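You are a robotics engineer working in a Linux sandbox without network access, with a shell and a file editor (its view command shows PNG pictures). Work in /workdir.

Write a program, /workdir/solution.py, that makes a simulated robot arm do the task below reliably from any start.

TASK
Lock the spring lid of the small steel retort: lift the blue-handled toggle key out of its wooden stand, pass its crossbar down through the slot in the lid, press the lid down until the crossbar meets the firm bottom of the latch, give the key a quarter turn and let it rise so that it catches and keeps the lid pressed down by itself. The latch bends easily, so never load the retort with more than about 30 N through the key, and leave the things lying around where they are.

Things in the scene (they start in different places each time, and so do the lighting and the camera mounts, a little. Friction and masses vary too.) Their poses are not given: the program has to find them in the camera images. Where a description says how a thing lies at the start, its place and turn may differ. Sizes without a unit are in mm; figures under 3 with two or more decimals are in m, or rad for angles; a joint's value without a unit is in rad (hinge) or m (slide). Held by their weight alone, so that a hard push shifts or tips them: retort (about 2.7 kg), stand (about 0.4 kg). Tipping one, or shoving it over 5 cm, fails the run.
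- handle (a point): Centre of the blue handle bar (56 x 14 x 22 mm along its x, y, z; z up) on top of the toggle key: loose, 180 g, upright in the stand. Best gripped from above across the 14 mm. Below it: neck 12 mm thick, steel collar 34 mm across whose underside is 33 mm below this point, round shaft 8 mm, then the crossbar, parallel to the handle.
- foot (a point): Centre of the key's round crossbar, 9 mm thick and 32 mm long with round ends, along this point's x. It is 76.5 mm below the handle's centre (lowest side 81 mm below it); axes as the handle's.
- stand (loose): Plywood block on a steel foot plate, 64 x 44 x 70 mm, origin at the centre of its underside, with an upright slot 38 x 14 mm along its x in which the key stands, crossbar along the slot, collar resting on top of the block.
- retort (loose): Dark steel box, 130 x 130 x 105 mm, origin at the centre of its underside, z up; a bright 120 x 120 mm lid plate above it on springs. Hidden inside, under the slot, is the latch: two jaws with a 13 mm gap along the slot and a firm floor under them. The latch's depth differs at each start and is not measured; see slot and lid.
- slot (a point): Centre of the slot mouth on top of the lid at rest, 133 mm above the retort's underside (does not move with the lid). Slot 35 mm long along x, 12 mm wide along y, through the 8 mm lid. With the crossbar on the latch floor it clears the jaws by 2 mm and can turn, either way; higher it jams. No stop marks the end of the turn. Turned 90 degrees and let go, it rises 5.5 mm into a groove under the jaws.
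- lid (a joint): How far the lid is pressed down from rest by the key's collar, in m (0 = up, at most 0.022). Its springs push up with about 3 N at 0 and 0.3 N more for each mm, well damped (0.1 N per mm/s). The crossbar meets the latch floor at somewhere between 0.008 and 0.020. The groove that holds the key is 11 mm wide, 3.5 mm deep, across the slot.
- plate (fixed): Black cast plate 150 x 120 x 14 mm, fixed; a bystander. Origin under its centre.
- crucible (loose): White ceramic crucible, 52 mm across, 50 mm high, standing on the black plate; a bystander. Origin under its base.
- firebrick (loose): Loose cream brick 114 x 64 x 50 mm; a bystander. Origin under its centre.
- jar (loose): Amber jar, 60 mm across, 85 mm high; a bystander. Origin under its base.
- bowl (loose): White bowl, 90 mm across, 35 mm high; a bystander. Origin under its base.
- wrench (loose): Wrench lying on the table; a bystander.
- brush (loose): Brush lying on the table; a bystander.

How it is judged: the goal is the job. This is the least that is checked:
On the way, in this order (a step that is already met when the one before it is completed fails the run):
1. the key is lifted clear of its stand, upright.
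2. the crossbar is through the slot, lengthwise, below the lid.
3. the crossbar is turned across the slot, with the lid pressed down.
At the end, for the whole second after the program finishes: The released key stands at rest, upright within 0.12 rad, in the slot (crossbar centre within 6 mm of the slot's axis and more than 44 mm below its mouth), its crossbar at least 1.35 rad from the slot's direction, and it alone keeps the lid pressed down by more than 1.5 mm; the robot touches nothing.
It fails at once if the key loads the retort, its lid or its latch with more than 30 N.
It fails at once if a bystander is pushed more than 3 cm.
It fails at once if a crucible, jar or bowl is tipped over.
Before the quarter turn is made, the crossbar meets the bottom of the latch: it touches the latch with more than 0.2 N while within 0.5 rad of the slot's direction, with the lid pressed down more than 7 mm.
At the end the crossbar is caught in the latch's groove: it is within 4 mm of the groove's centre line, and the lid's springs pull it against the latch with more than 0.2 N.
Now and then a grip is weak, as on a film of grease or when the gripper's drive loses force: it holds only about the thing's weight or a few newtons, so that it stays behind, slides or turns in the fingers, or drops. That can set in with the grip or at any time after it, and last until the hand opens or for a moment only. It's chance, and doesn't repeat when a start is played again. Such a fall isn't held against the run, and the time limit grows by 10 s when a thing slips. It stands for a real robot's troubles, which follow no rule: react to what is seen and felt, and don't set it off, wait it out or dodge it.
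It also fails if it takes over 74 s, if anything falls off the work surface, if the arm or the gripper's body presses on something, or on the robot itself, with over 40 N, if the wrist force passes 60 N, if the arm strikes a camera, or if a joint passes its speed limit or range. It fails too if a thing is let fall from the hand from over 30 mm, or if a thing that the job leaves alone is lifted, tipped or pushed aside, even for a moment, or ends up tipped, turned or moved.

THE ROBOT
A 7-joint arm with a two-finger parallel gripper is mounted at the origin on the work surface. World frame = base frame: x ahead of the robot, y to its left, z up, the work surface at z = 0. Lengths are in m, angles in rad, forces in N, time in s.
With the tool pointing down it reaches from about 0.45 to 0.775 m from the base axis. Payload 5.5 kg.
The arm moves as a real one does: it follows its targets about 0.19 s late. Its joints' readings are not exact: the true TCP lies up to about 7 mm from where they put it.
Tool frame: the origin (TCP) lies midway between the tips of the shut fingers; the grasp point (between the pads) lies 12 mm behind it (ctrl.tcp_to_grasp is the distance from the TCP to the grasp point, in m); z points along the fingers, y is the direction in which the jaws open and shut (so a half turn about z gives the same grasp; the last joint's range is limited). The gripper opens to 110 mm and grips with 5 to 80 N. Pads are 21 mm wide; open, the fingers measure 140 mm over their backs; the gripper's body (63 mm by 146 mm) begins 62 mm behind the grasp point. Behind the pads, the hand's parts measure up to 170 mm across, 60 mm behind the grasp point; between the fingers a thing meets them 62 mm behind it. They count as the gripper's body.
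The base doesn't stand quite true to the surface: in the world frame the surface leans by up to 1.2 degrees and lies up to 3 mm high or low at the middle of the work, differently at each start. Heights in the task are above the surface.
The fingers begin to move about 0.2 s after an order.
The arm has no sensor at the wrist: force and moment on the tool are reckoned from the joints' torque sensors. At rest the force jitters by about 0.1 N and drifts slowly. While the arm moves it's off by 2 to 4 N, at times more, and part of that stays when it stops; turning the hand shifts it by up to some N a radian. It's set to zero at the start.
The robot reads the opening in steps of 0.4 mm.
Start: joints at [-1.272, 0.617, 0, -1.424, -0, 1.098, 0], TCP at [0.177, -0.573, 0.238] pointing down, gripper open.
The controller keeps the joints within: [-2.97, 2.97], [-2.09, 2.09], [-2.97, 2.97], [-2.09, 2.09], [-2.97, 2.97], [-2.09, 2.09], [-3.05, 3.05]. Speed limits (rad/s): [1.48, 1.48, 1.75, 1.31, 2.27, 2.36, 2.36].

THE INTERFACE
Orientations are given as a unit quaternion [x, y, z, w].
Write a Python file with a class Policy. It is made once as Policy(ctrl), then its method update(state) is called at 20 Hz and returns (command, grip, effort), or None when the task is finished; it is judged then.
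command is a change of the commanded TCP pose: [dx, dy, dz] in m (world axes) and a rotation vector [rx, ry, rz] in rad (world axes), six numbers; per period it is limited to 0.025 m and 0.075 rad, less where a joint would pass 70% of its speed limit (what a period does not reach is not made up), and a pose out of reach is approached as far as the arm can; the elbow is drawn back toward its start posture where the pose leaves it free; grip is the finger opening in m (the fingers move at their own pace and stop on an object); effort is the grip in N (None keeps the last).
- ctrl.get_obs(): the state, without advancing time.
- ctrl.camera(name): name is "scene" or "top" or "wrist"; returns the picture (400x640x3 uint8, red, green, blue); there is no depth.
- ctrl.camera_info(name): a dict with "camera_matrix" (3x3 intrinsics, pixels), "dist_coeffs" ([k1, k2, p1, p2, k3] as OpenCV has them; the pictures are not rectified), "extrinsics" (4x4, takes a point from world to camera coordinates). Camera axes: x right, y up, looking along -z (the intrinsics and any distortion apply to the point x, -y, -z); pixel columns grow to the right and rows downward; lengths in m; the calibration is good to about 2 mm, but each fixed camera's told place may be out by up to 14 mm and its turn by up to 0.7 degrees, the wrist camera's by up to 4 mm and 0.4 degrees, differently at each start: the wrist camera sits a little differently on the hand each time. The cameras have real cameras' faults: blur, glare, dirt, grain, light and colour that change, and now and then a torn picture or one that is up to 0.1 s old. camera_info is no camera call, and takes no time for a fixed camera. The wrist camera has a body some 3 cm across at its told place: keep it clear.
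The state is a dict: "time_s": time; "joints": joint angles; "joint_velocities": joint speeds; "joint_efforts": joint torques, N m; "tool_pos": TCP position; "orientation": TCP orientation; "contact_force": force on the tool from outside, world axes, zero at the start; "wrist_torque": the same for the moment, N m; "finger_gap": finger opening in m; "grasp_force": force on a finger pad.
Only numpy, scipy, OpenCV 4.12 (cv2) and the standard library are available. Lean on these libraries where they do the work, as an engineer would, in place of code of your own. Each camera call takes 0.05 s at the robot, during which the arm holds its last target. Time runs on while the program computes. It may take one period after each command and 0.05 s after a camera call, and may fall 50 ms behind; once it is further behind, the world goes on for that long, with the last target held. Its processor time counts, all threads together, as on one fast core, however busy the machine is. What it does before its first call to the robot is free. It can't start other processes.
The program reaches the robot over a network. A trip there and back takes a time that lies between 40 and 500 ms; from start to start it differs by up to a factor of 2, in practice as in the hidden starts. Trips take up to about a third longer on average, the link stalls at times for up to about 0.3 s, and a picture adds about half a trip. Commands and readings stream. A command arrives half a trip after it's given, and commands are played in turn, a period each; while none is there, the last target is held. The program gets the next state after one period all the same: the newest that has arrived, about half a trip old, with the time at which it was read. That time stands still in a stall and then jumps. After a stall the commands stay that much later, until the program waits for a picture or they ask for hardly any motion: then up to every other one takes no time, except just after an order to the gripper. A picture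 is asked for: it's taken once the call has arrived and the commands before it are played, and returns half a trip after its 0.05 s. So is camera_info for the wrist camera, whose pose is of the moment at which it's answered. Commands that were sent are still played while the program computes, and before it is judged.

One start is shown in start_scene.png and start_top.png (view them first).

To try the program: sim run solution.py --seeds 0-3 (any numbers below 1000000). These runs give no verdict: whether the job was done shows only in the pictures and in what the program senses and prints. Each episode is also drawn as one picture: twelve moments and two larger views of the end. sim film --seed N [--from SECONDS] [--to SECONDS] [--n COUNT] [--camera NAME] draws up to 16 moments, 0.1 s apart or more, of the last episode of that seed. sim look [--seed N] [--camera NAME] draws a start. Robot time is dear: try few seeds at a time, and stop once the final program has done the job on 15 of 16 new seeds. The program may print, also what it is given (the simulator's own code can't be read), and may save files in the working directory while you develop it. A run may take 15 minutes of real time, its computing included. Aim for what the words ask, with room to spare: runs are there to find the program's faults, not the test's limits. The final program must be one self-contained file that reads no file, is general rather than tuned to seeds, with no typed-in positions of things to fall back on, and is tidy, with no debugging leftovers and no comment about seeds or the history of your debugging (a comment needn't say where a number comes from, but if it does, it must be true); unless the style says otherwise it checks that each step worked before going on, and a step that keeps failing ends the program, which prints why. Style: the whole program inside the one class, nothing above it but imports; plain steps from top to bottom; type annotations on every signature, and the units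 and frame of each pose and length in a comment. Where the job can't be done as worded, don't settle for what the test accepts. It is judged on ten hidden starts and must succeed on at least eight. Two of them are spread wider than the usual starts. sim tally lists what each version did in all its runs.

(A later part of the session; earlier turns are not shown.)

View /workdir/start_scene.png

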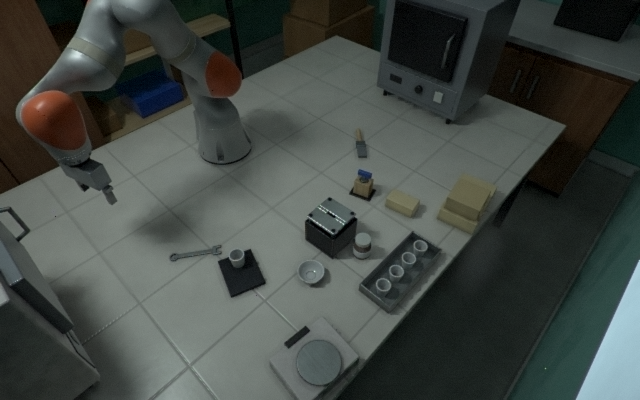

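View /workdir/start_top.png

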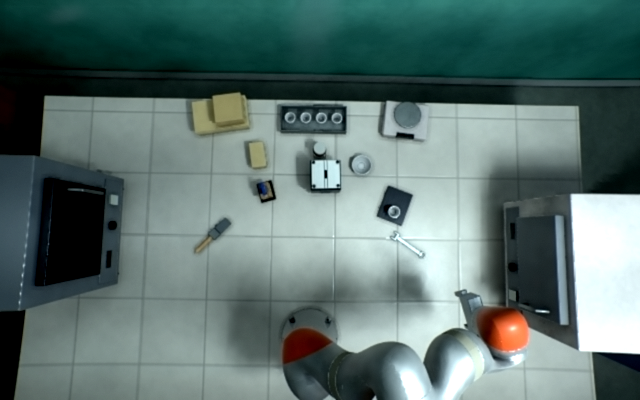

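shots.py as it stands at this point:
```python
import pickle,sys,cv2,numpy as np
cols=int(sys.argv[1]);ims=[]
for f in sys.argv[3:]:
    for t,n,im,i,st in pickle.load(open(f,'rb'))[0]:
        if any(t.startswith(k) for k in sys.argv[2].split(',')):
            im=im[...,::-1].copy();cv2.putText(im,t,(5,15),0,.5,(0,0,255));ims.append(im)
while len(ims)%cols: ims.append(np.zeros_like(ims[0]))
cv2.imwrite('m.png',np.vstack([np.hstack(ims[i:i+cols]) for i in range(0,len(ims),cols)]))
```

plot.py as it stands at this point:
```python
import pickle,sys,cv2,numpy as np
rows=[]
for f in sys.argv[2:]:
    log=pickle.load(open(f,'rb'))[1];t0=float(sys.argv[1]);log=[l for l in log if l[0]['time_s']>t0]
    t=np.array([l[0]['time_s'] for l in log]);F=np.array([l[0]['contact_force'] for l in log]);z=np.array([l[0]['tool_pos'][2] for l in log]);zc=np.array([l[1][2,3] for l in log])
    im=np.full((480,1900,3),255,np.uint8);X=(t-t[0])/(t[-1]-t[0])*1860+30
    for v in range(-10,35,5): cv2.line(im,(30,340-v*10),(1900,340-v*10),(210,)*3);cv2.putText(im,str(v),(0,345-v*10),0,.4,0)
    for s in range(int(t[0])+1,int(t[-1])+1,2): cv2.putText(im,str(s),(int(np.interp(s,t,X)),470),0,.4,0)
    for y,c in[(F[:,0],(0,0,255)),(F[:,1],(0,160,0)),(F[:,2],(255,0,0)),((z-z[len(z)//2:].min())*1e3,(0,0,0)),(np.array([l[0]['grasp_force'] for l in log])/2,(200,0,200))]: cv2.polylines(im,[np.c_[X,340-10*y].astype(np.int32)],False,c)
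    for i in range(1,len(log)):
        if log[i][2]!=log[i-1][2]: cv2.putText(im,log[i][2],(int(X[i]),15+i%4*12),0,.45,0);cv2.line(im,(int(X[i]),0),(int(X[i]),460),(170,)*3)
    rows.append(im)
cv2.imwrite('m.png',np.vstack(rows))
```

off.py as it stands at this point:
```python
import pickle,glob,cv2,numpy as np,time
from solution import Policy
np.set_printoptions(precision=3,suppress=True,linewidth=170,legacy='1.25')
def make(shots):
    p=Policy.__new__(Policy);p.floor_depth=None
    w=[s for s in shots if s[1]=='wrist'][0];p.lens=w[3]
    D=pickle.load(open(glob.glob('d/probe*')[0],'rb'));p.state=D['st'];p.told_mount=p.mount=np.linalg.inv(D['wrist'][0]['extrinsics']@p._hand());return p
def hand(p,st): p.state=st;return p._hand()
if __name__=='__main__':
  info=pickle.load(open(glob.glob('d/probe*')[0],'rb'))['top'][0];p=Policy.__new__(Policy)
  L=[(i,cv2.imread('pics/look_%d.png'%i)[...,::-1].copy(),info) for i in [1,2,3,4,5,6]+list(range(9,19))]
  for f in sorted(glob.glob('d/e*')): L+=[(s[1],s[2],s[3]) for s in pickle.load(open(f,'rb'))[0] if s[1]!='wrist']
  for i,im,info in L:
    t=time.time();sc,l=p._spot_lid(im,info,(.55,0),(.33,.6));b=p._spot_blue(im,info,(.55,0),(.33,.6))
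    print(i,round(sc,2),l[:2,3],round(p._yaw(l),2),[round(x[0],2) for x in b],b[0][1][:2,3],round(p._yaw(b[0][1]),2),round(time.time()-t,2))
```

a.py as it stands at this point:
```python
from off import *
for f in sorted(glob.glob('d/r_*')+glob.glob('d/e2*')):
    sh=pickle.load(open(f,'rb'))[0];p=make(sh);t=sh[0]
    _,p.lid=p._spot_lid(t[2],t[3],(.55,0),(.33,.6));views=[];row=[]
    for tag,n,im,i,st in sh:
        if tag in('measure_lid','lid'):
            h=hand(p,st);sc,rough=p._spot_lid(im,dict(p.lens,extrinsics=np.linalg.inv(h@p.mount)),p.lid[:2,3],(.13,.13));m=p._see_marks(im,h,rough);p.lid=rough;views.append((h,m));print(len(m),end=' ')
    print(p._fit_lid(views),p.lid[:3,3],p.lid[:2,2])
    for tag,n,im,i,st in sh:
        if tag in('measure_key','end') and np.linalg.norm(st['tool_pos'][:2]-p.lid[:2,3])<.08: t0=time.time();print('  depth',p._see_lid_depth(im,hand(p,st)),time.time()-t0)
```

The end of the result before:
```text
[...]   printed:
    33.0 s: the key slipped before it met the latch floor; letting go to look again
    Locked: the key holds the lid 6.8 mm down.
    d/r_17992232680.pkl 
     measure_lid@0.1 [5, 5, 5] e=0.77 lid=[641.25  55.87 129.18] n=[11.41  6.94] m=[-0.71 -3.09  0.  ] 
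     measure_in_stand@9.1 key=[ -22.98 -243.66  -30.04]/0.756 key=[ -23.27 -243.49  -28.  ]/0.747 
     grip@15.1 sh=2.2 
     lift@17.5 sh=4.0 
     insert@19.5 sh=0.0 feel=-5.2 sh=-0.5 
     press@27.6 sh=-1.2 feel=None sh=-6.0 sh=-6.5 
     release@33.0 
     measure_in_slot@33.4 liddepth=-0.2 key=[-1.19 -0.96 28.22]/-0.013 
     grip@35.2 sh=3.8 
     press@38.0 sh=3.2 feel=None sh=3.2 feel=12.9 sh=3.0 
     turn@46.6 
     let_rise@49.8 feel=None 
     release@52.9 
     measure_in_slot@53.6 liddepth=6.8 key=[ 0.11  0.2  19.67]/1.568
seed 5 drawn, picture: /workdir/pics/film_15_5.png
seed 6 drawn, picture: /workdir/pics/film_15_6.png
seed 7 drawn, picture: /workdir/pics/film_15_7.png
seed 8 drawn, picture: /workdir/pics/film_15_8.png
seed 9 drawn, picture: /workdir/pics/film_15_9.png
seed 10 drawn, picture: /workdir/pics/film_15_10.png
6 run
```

```bash
cd /workdir; python3 shots.py 4 grip,lift,measure_in d/r_17992232190.pkl; cp m.png m2.png;  python3 shots.py 3 measure_lid,measure_in_slot d/r_17992232387.pkl d/r_17992232290.pkl; cp m.png m3.png; python3 plot.py 14 d/r_17992232190.pkl d/r_17992232381.pkl d/r_17992232387.pkl d/r_17992232680.pkl
```

View /workdir/m2.png

View /workdir/m3.png

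View /workdir/m.png

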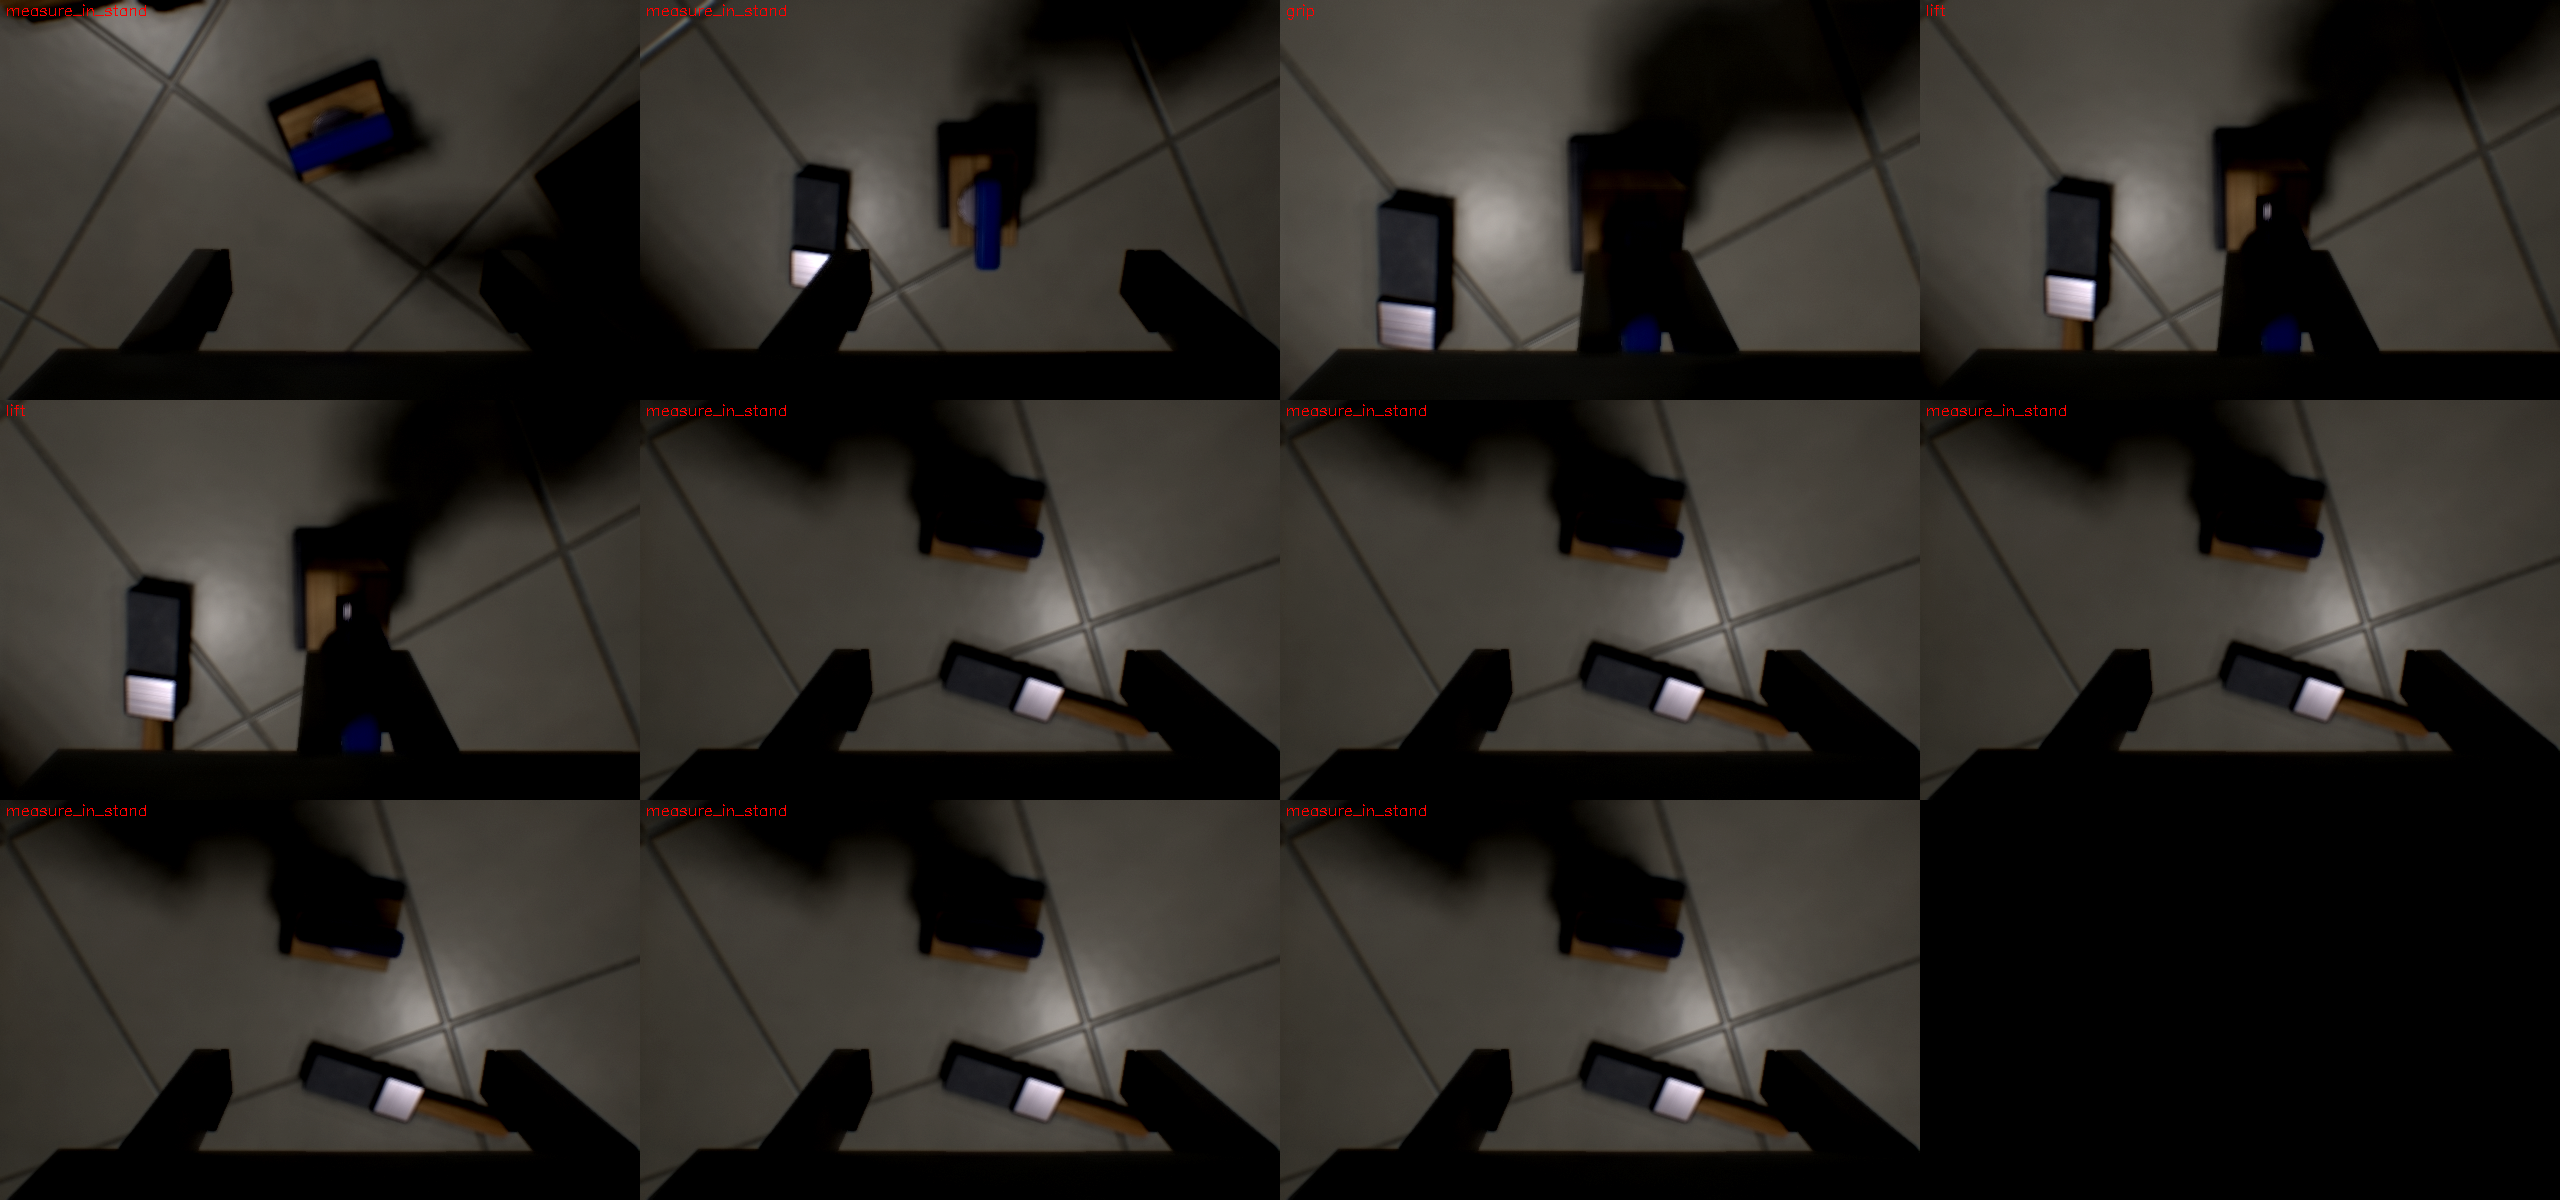

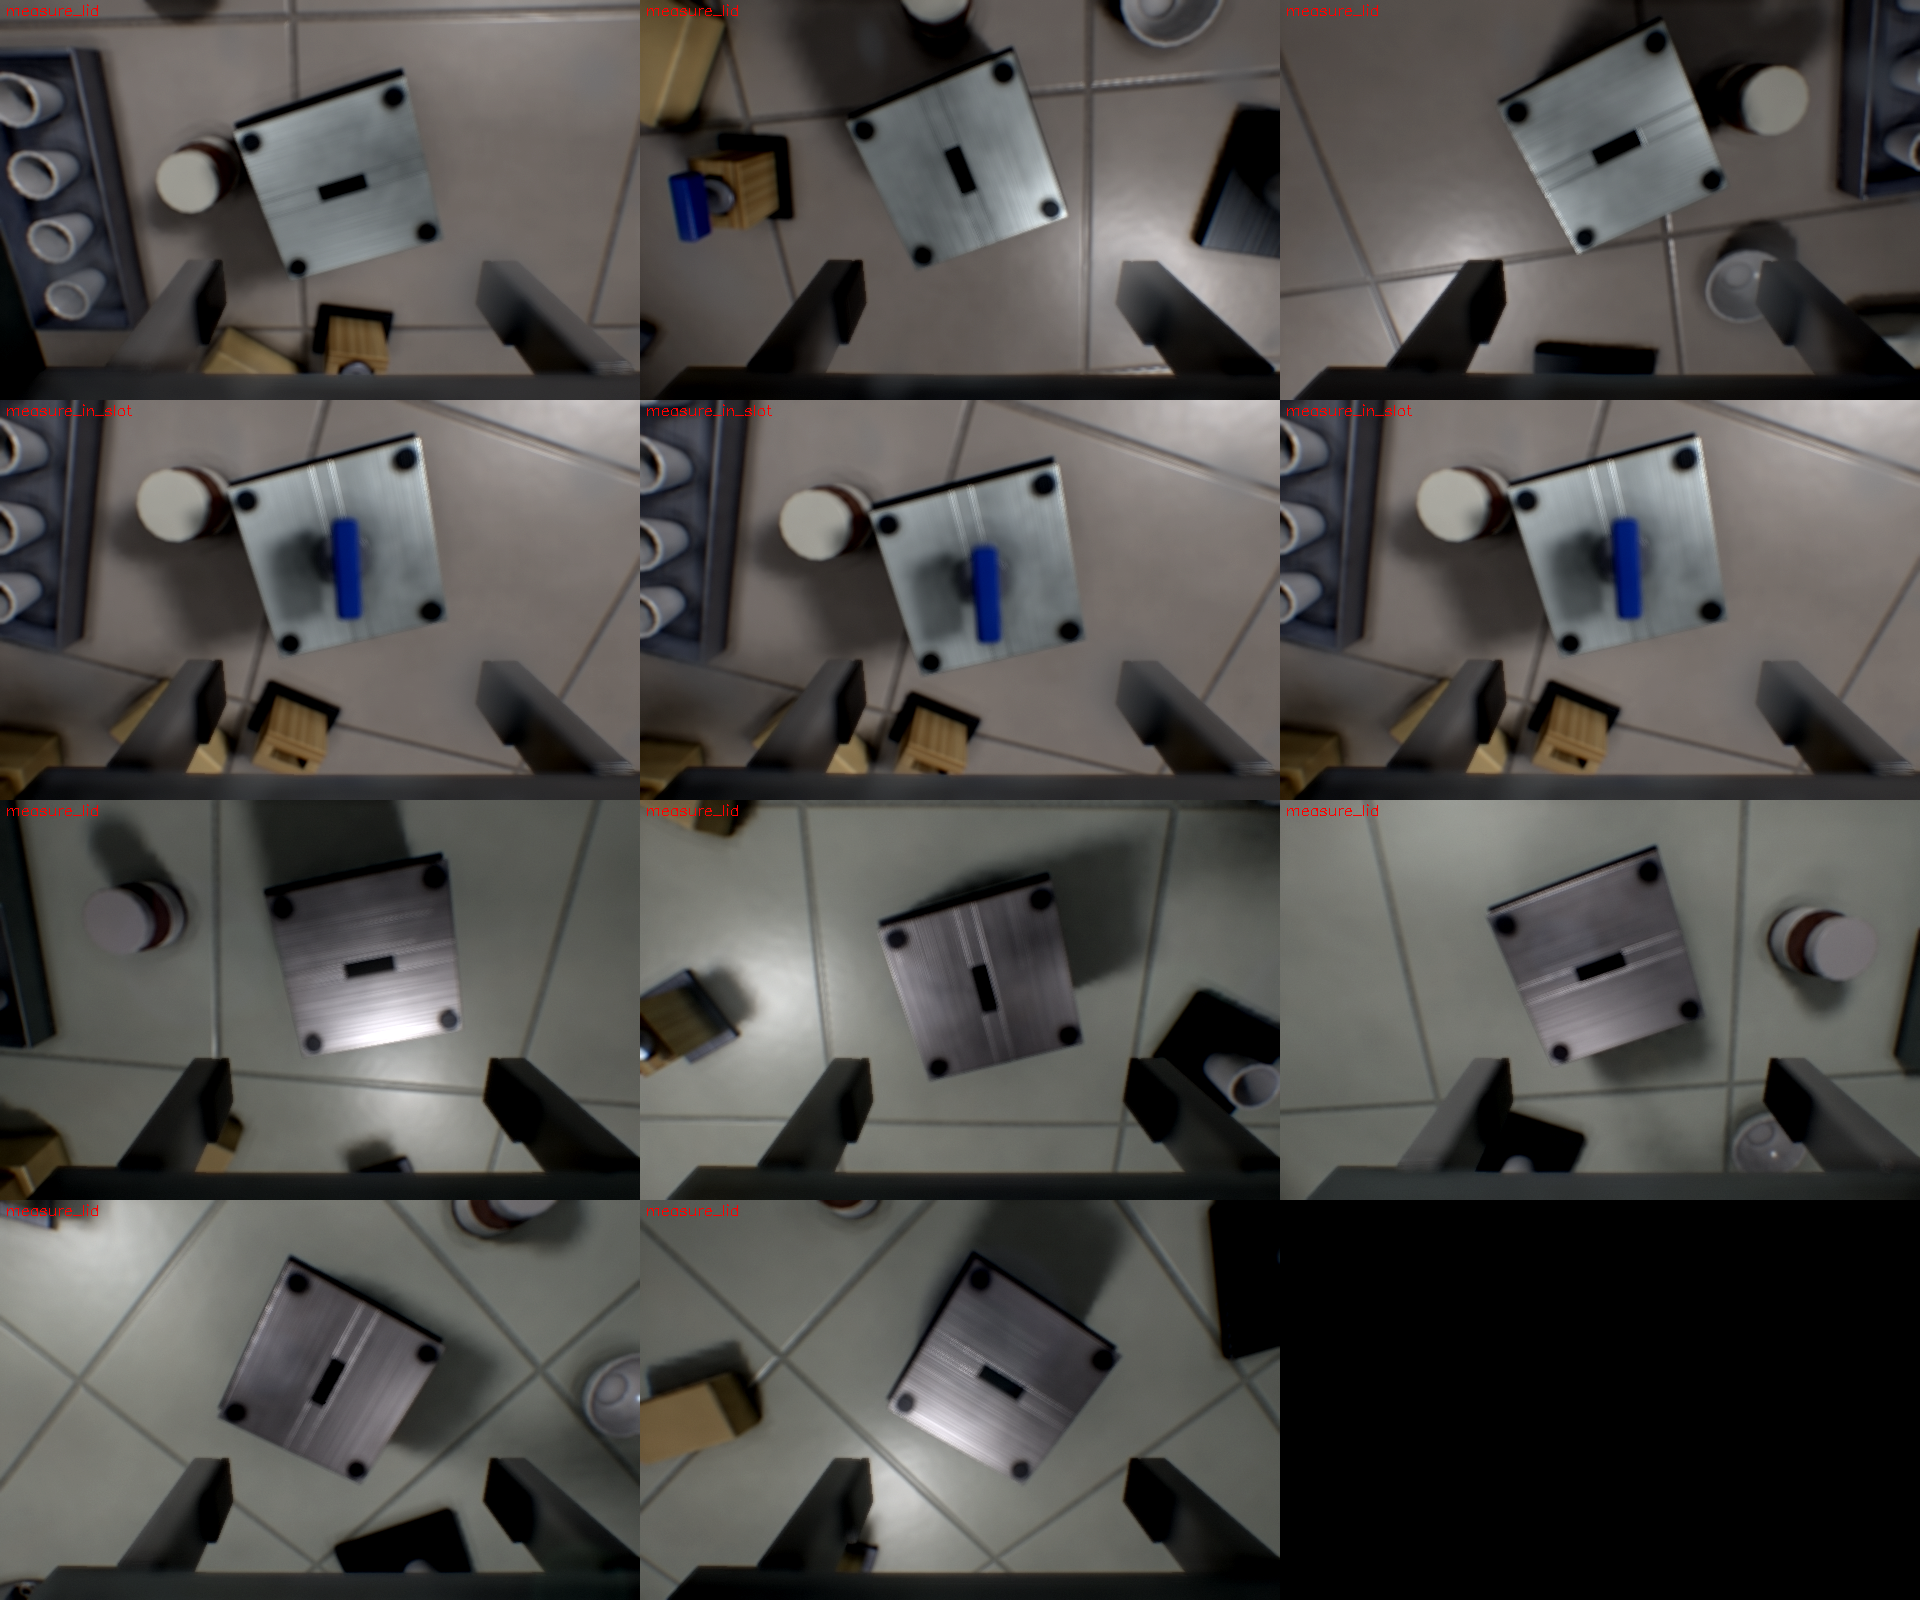

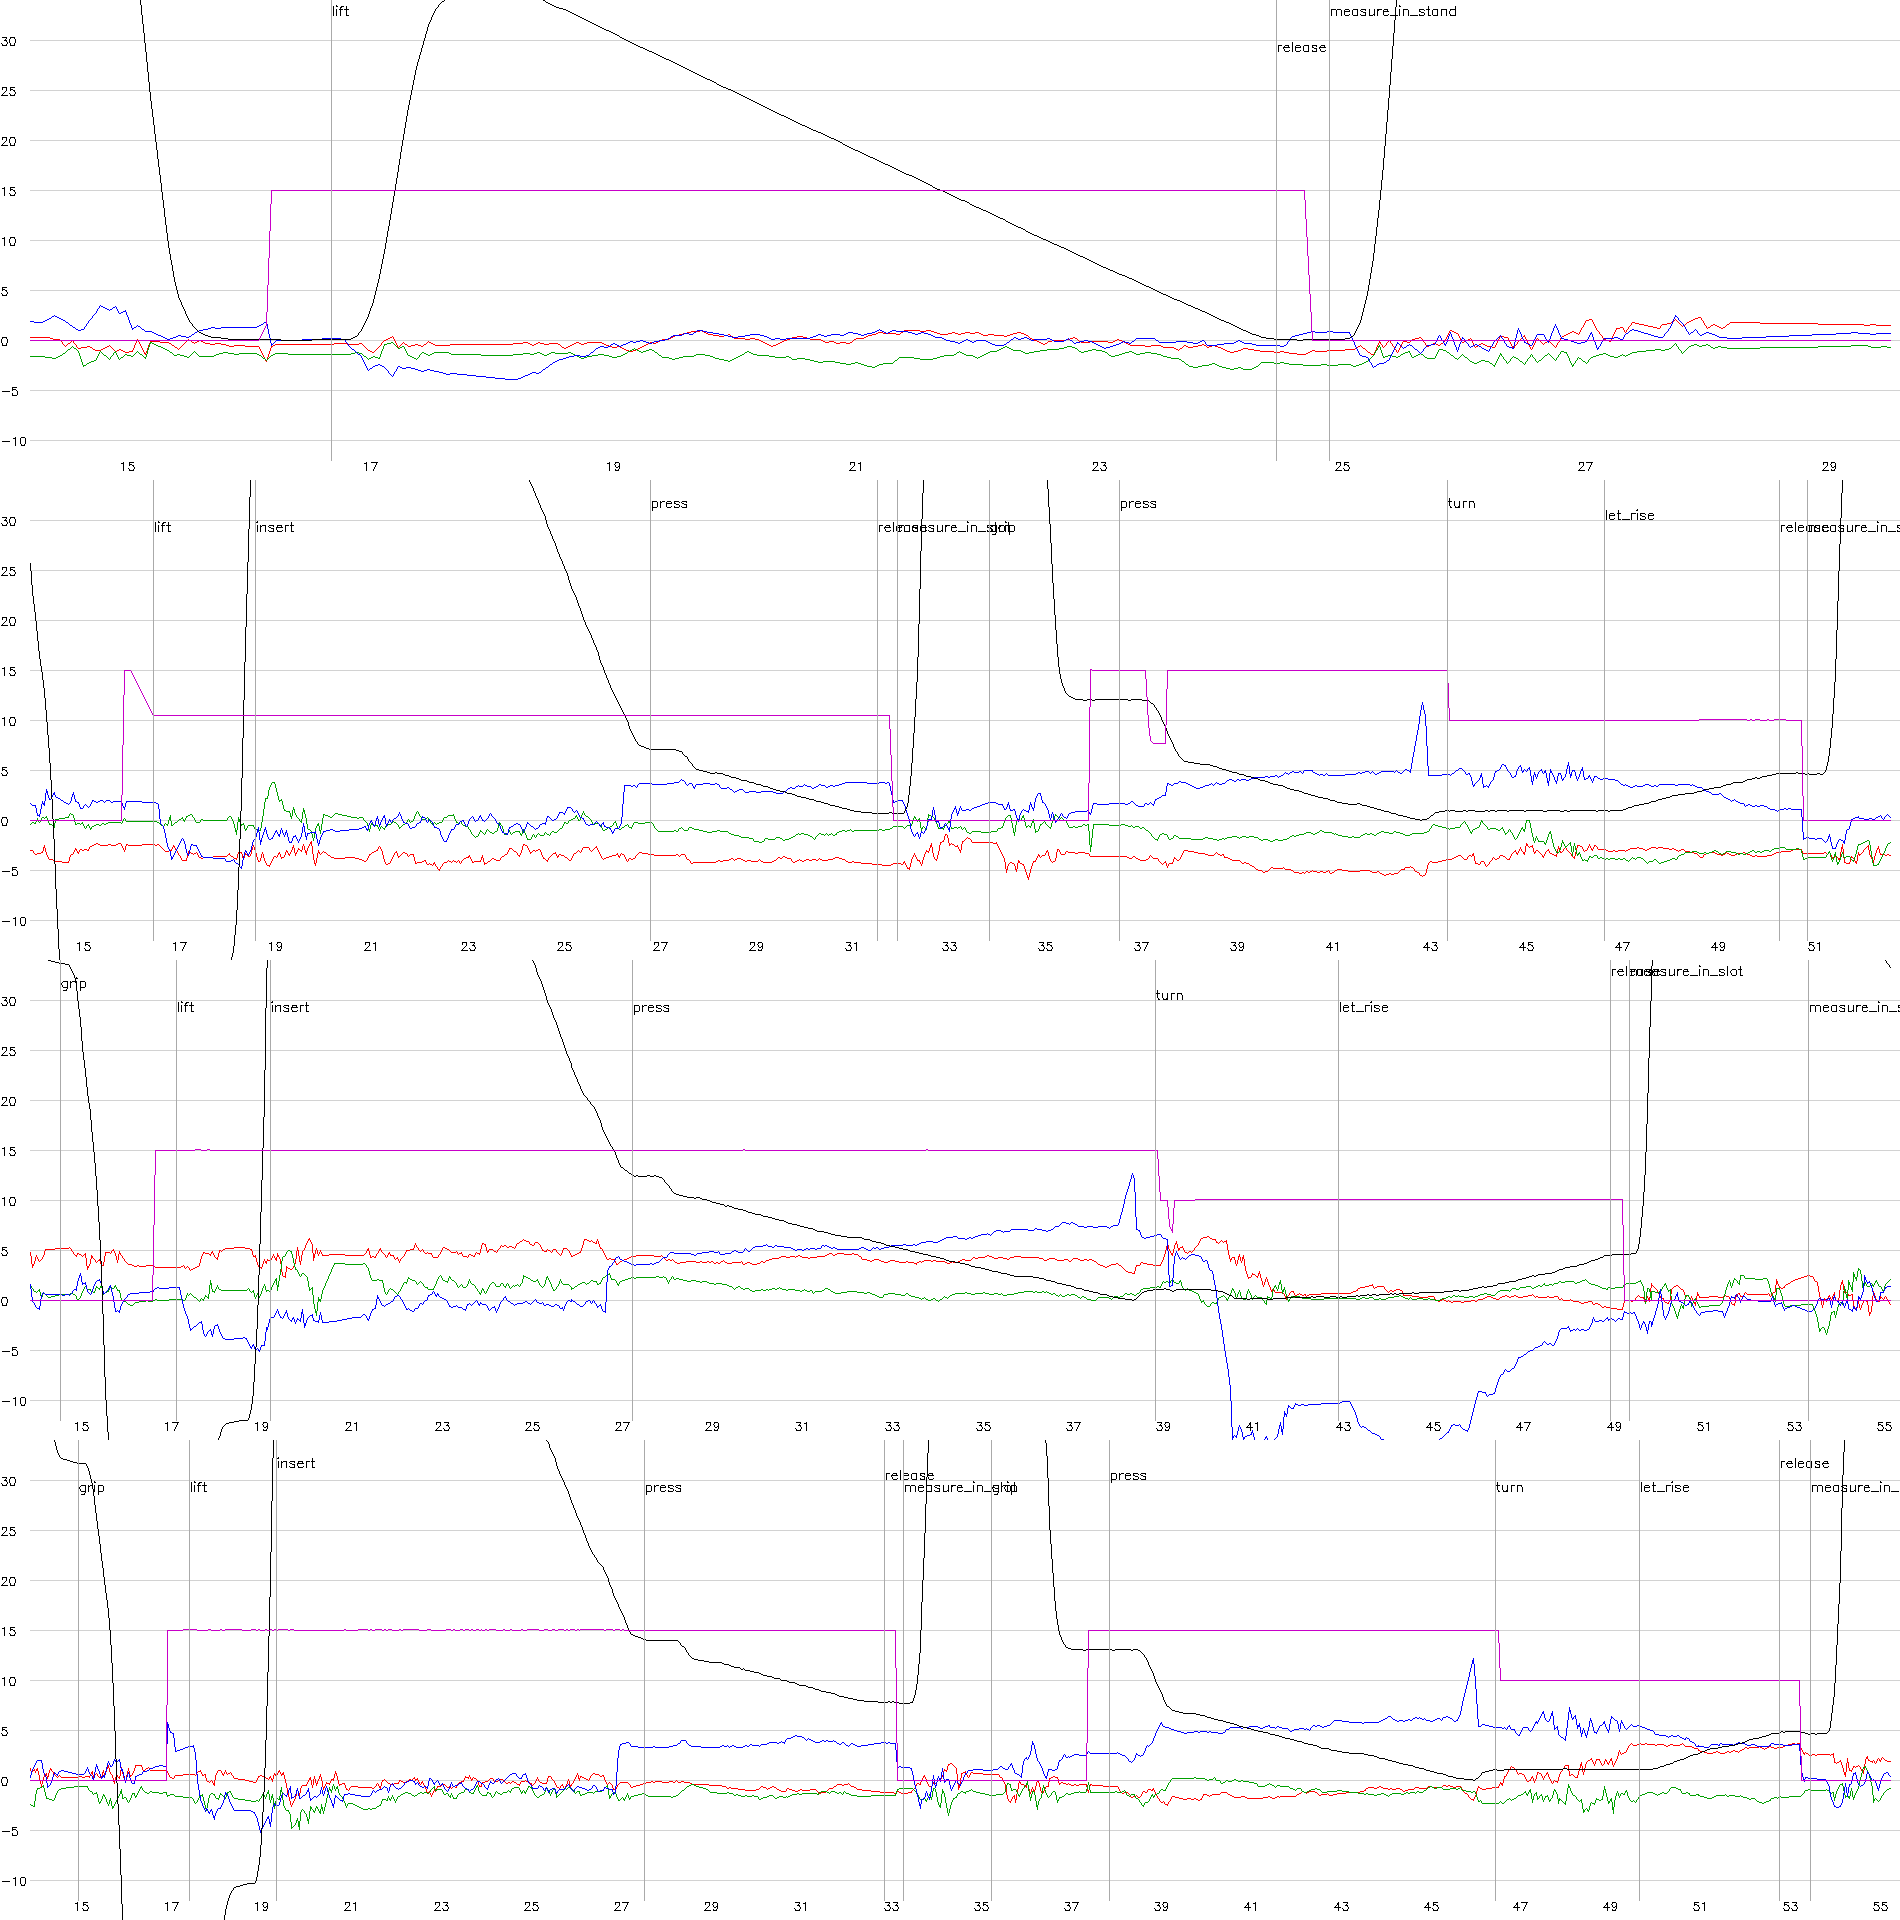

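```bash
cd /workdir; cat > a.py <<'E'
from off import *
D=[]
for f in sorted(glob.glob('d/r_*'))[3:]+sorted(glob.glob('d/r_*'))[1:2]:
    sh=pickle.load(open(f,'rb'))[0];p=make(sh);t=sh[0]
    _,p.lid=p._spot_lid(t[2],t[3],(.55,0),(.33,.6));views=[];row=[]
    for tag,n,im,i,st in sh:
        if tag in('measure_lid','lid'):
            h=hand(p,st);sc,rough=p._spot_lid(im,dict(p.lens,extrinsics=np.linalg.inv(h@p.mount)),p.lid[:2,3],(.13,.13));m=p._see_marks(im,h,rough);p.lid=rough;views.append((h,m))
    print(f,p._fit_lid(views),p.lid[:3,3],p.lid[:2,2],p.lens['camera_matrix'][0,0])
    for h,m in views:
        c,px=map(np.array,zip(*m));q=p._project(p.lens,np.linalg.inv(h@p.mount)@p.lid,c);o=np.r_[0,1+np.argsort(np.arctan2(*(q[1:]-q[0]).T))];print('   ',*[(px-q)[k].round(1) for k in o])
    D.append((p,views))
for a in(.049,.05,.051):
  for z in(0,.001,.002,.003,.005):
    E=[];Z=[];N=[]
    for p,views in D:
        v=[(h,[(np.sign(c.round(4))*[a,a,z],px) for c,px in m]) for h,m in views];E.append(p._fit_lid(v));Z.append(p.lid[2,3]);N.append(np.linalg.norm(p.lid[:2,2]))
    print(a,z,np.mean(E).round(3),np.array(E).round(2),np.mean(Z).round(4),np.array(N))
E
python3 a.py
```

```text
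d/r_17992232190.pkl 0.40336665260052784 [0.507 0.08  0.13 ] [ 0.006 -0.009] 363.6333333333334
    [-0.1  0.2] [-0.1 -0. ] [-0.4 -0.1] [ 0.1 -0.3] [ 0.3 -0.3]
    [-1.6 -0.6] [ 0.2 -0. ] [0.2 0.4] [0.2 0.7] [-0.3  0.2]
    [-0.2 -1.5] [0.  0.5] [ 0.1 -0.3] [ 0.1 -0.1] [0.5 0.3]
d/r_17992232289.pkl 0.6004900801979607 [ 0.493 -0.014  0.132] [ 0.003 -0.018] 363.6333333333334
    [-1.5 -0.4] [ 0.4 -0.2] [0.5 0.1] [0.8 0.4] [-0.6  0.2]
    [-0.7 -1.8] [-0. -0.] [0.1 0.2] [-0.  -0.3] [0.1 0.3]
    [ 0.6 -1.2] [-0.1 -0.1] [-0.1  0.4] [-0.1  1. ] [-0.1  0.1]
d/r_17992232290.pkl 0.9830213860254163 [0.569 0.014 0.133] [0.029 0.023] 363.6333333333334
    [-0.2  1.2] [-0.  -0.3] [-0.4 -0.3] [-0.8 -0.6] [-0.2  0.4]
    [-1.6 -0.3] [ 0.5 -0.1] [0.7 0.5] [ 0.7 -0. ] [0.3 0.4]
    [-0.4 -1.7] [-1.   0.8] [ 0.2 -1.4] [1.4 0.2] [ 1.1 -0.1]
    [-1.5 -1.4] [ 0.1 -0.2] [0.  0.7] [-0.2  0.3] [-0.6  0.1]
    [-1.1  0.9] [0.4 0.3] [ 0.6 -0.1] [ 0.9 -0.3]
d/r_17992232381.pkl 0.6022091029070795 [ 0.54  -0.056  0.137] [ 0.009 -0.007] 363.6333333333334
    [ 0.  -0.9] [0.  0.1] [-1.6  0.2] [0.1 0.6] [ 0.3 -0.1]
    [0.1 0.9] [0.4 0.1] [ 0.2 -0.4] [-0.2 -0.4] [-0.4 -0. ]
    [-1.2 -0.6] [0.6 0.2] [-0.4  1.6] [ 0.3 -0.2] [ 0.1 -0.1]
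d/r_17992232387.pkl 0.5543880705555014 [ 0.672 -0.036  0.131] [ 0.016 -0.006] 363.6333333333334
    [ 0.4 -0.8] [-0.1  0.1] [-0.1 -0.3] [-0.   0.7] [-0.   0.1]
    [0.7 0.3] [0.1 0.1] [-0.5  0.1] [-0.3 -0.4] [-0.  -0.2]
    [-1.6  0.9] [ 0.1 -0.4] [0.4 0. ] [ 0.6 -0. ] [-0.3 -0. ]
d/r_17992232680.pkl 0.7784144105323099 [0.641 0.056 0.129] [0.011 0.007] 363.6333333333334
    [2.8 0.9] [0.4 0. ] [-0.2 -0.4] [-0.3  0.2] [-0.3 -0.3]
    [-0.6  0. ] [ 0.  -0.5] [ 0.3 -0.1] [1.4 0.4] [-1.  -0.1]
    [-0.9 -1.1] [-0.1  0.2] [0.5 0.2] [-0.1  0.7] [ 0.2 -0.1]
d/r_17992230354.pkl 0.31028360663515286 [0.536 0.052 0.131] [ 0.016 -0.006] 363.6333333333334
    [ 0.2 -0.6] [-0.3  0.1] [0. 0.] [0. 1.] [ 0.1 -0. ]
    [-0.2 -0.3] [0.1 0.1] [ 0.4 -0.1] [-0.1  0. ] [-0.  -0.1]
    [-0.8 -1.1] [0.3 0.2] [-0.3  0.1] [0.3 0.1] [0.1 0.3]
0.049 0 0.609 [0.43 0.75 0.9  0.63 0.56 0.67 0.32] 0.1379 [0.012 0.018 0.039 0.011 0.017 0.014 0.017]
0.049 0.001 0.611 [0.4  0.61 0.97 0.62 0.56 0.81 0.31] 0.1369 [0.011 0.018 0.037 0.012 0.017 0.014 0.017]
0.049 0.002 0.602 [0.37 0.62 1.02 0.56 0.53 0.79 0.32] 0.136 [0.012 0.018 0.036 0.012 0.017 0.013 0.017]
0.049 0.003 0.558 [0.37 0.61 0.93 0.55 0.53 0.61 0.31] 0.135 [0.012 0.018 0.035 0.013 0.018 0.013 0.017]
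0.049 0.005 0.576 [0.42 0.6  0.86 0.65 0.56 0.62 0.33] 0.1331 [0.013 0.018 0.034 0.016 0.019 0.014 0.019]
0.05 0 0.608 [0.44 0.75 0.91 0.63 0.56 0.66 0.32] 0.1329 [0.012 0.018 0.038 0.011 0.017 0.014 0.017]
0.05 0.001 0.605 [0.4  0.6  0.98 0.6  0.55 0.78 0.31] 0.1319 [0.011 0.018 0.037 0.011 0.017 0.013 0.017]
0.05 0.002 0.599 [0.38 0.62 1.03 0.57 0.53 0.75 0.32] 0.131 [0.012 0.018 0.036 0.012 0.017 0.013 0.017]
0.05 0.003 0.562 [0.38 0.61 0.94 0.55 0.53 0.62 0.31] 0.13 [0.012 0.018 0.035 0.013 0.017 0.013 0.017]
0.05 0.005 0.574 [0.41 0.61 0.88 0.64 0.56 0.61 0.32] 0.1281 [0.013 0.018 0.034 0.016 0.018 0.014 0.019]
0.051 0 0.608 [0.44 0.74 0.91 0.63 0.55 0.66 0.32] 0.1279 [0.011 0.018 0.038 0.011 0.017 0.013 0.017]
0.051 0.001 0.599 [0.41 0.6  0.99 0.59 0.55 0.74 0.31] 0.1269 [0.011 0.018 0.037 0.011 0.016 0.013 0.017]
0.051 0.002 0.597 [0.38 0.63 1.04 0.57 0.53 0.72 0.32] 0.126 [0.012 0.018 0.036 0.012 0.017 0.013 0.017]
0.051 0.003 0.564 [0.38 0.61 0.95 0.55 0.54 0.62 0.31] 0.125 [0.012 0.017 0.035 0.013 0.017 0.013 0.017]
0.051 0.005 0.568 [0.4  0.6  0.87 0.63 0.56 0.61 0.31] 0.1231 [0.013 0.018 0.033 0.015 0.018 0.013 0.018]
```

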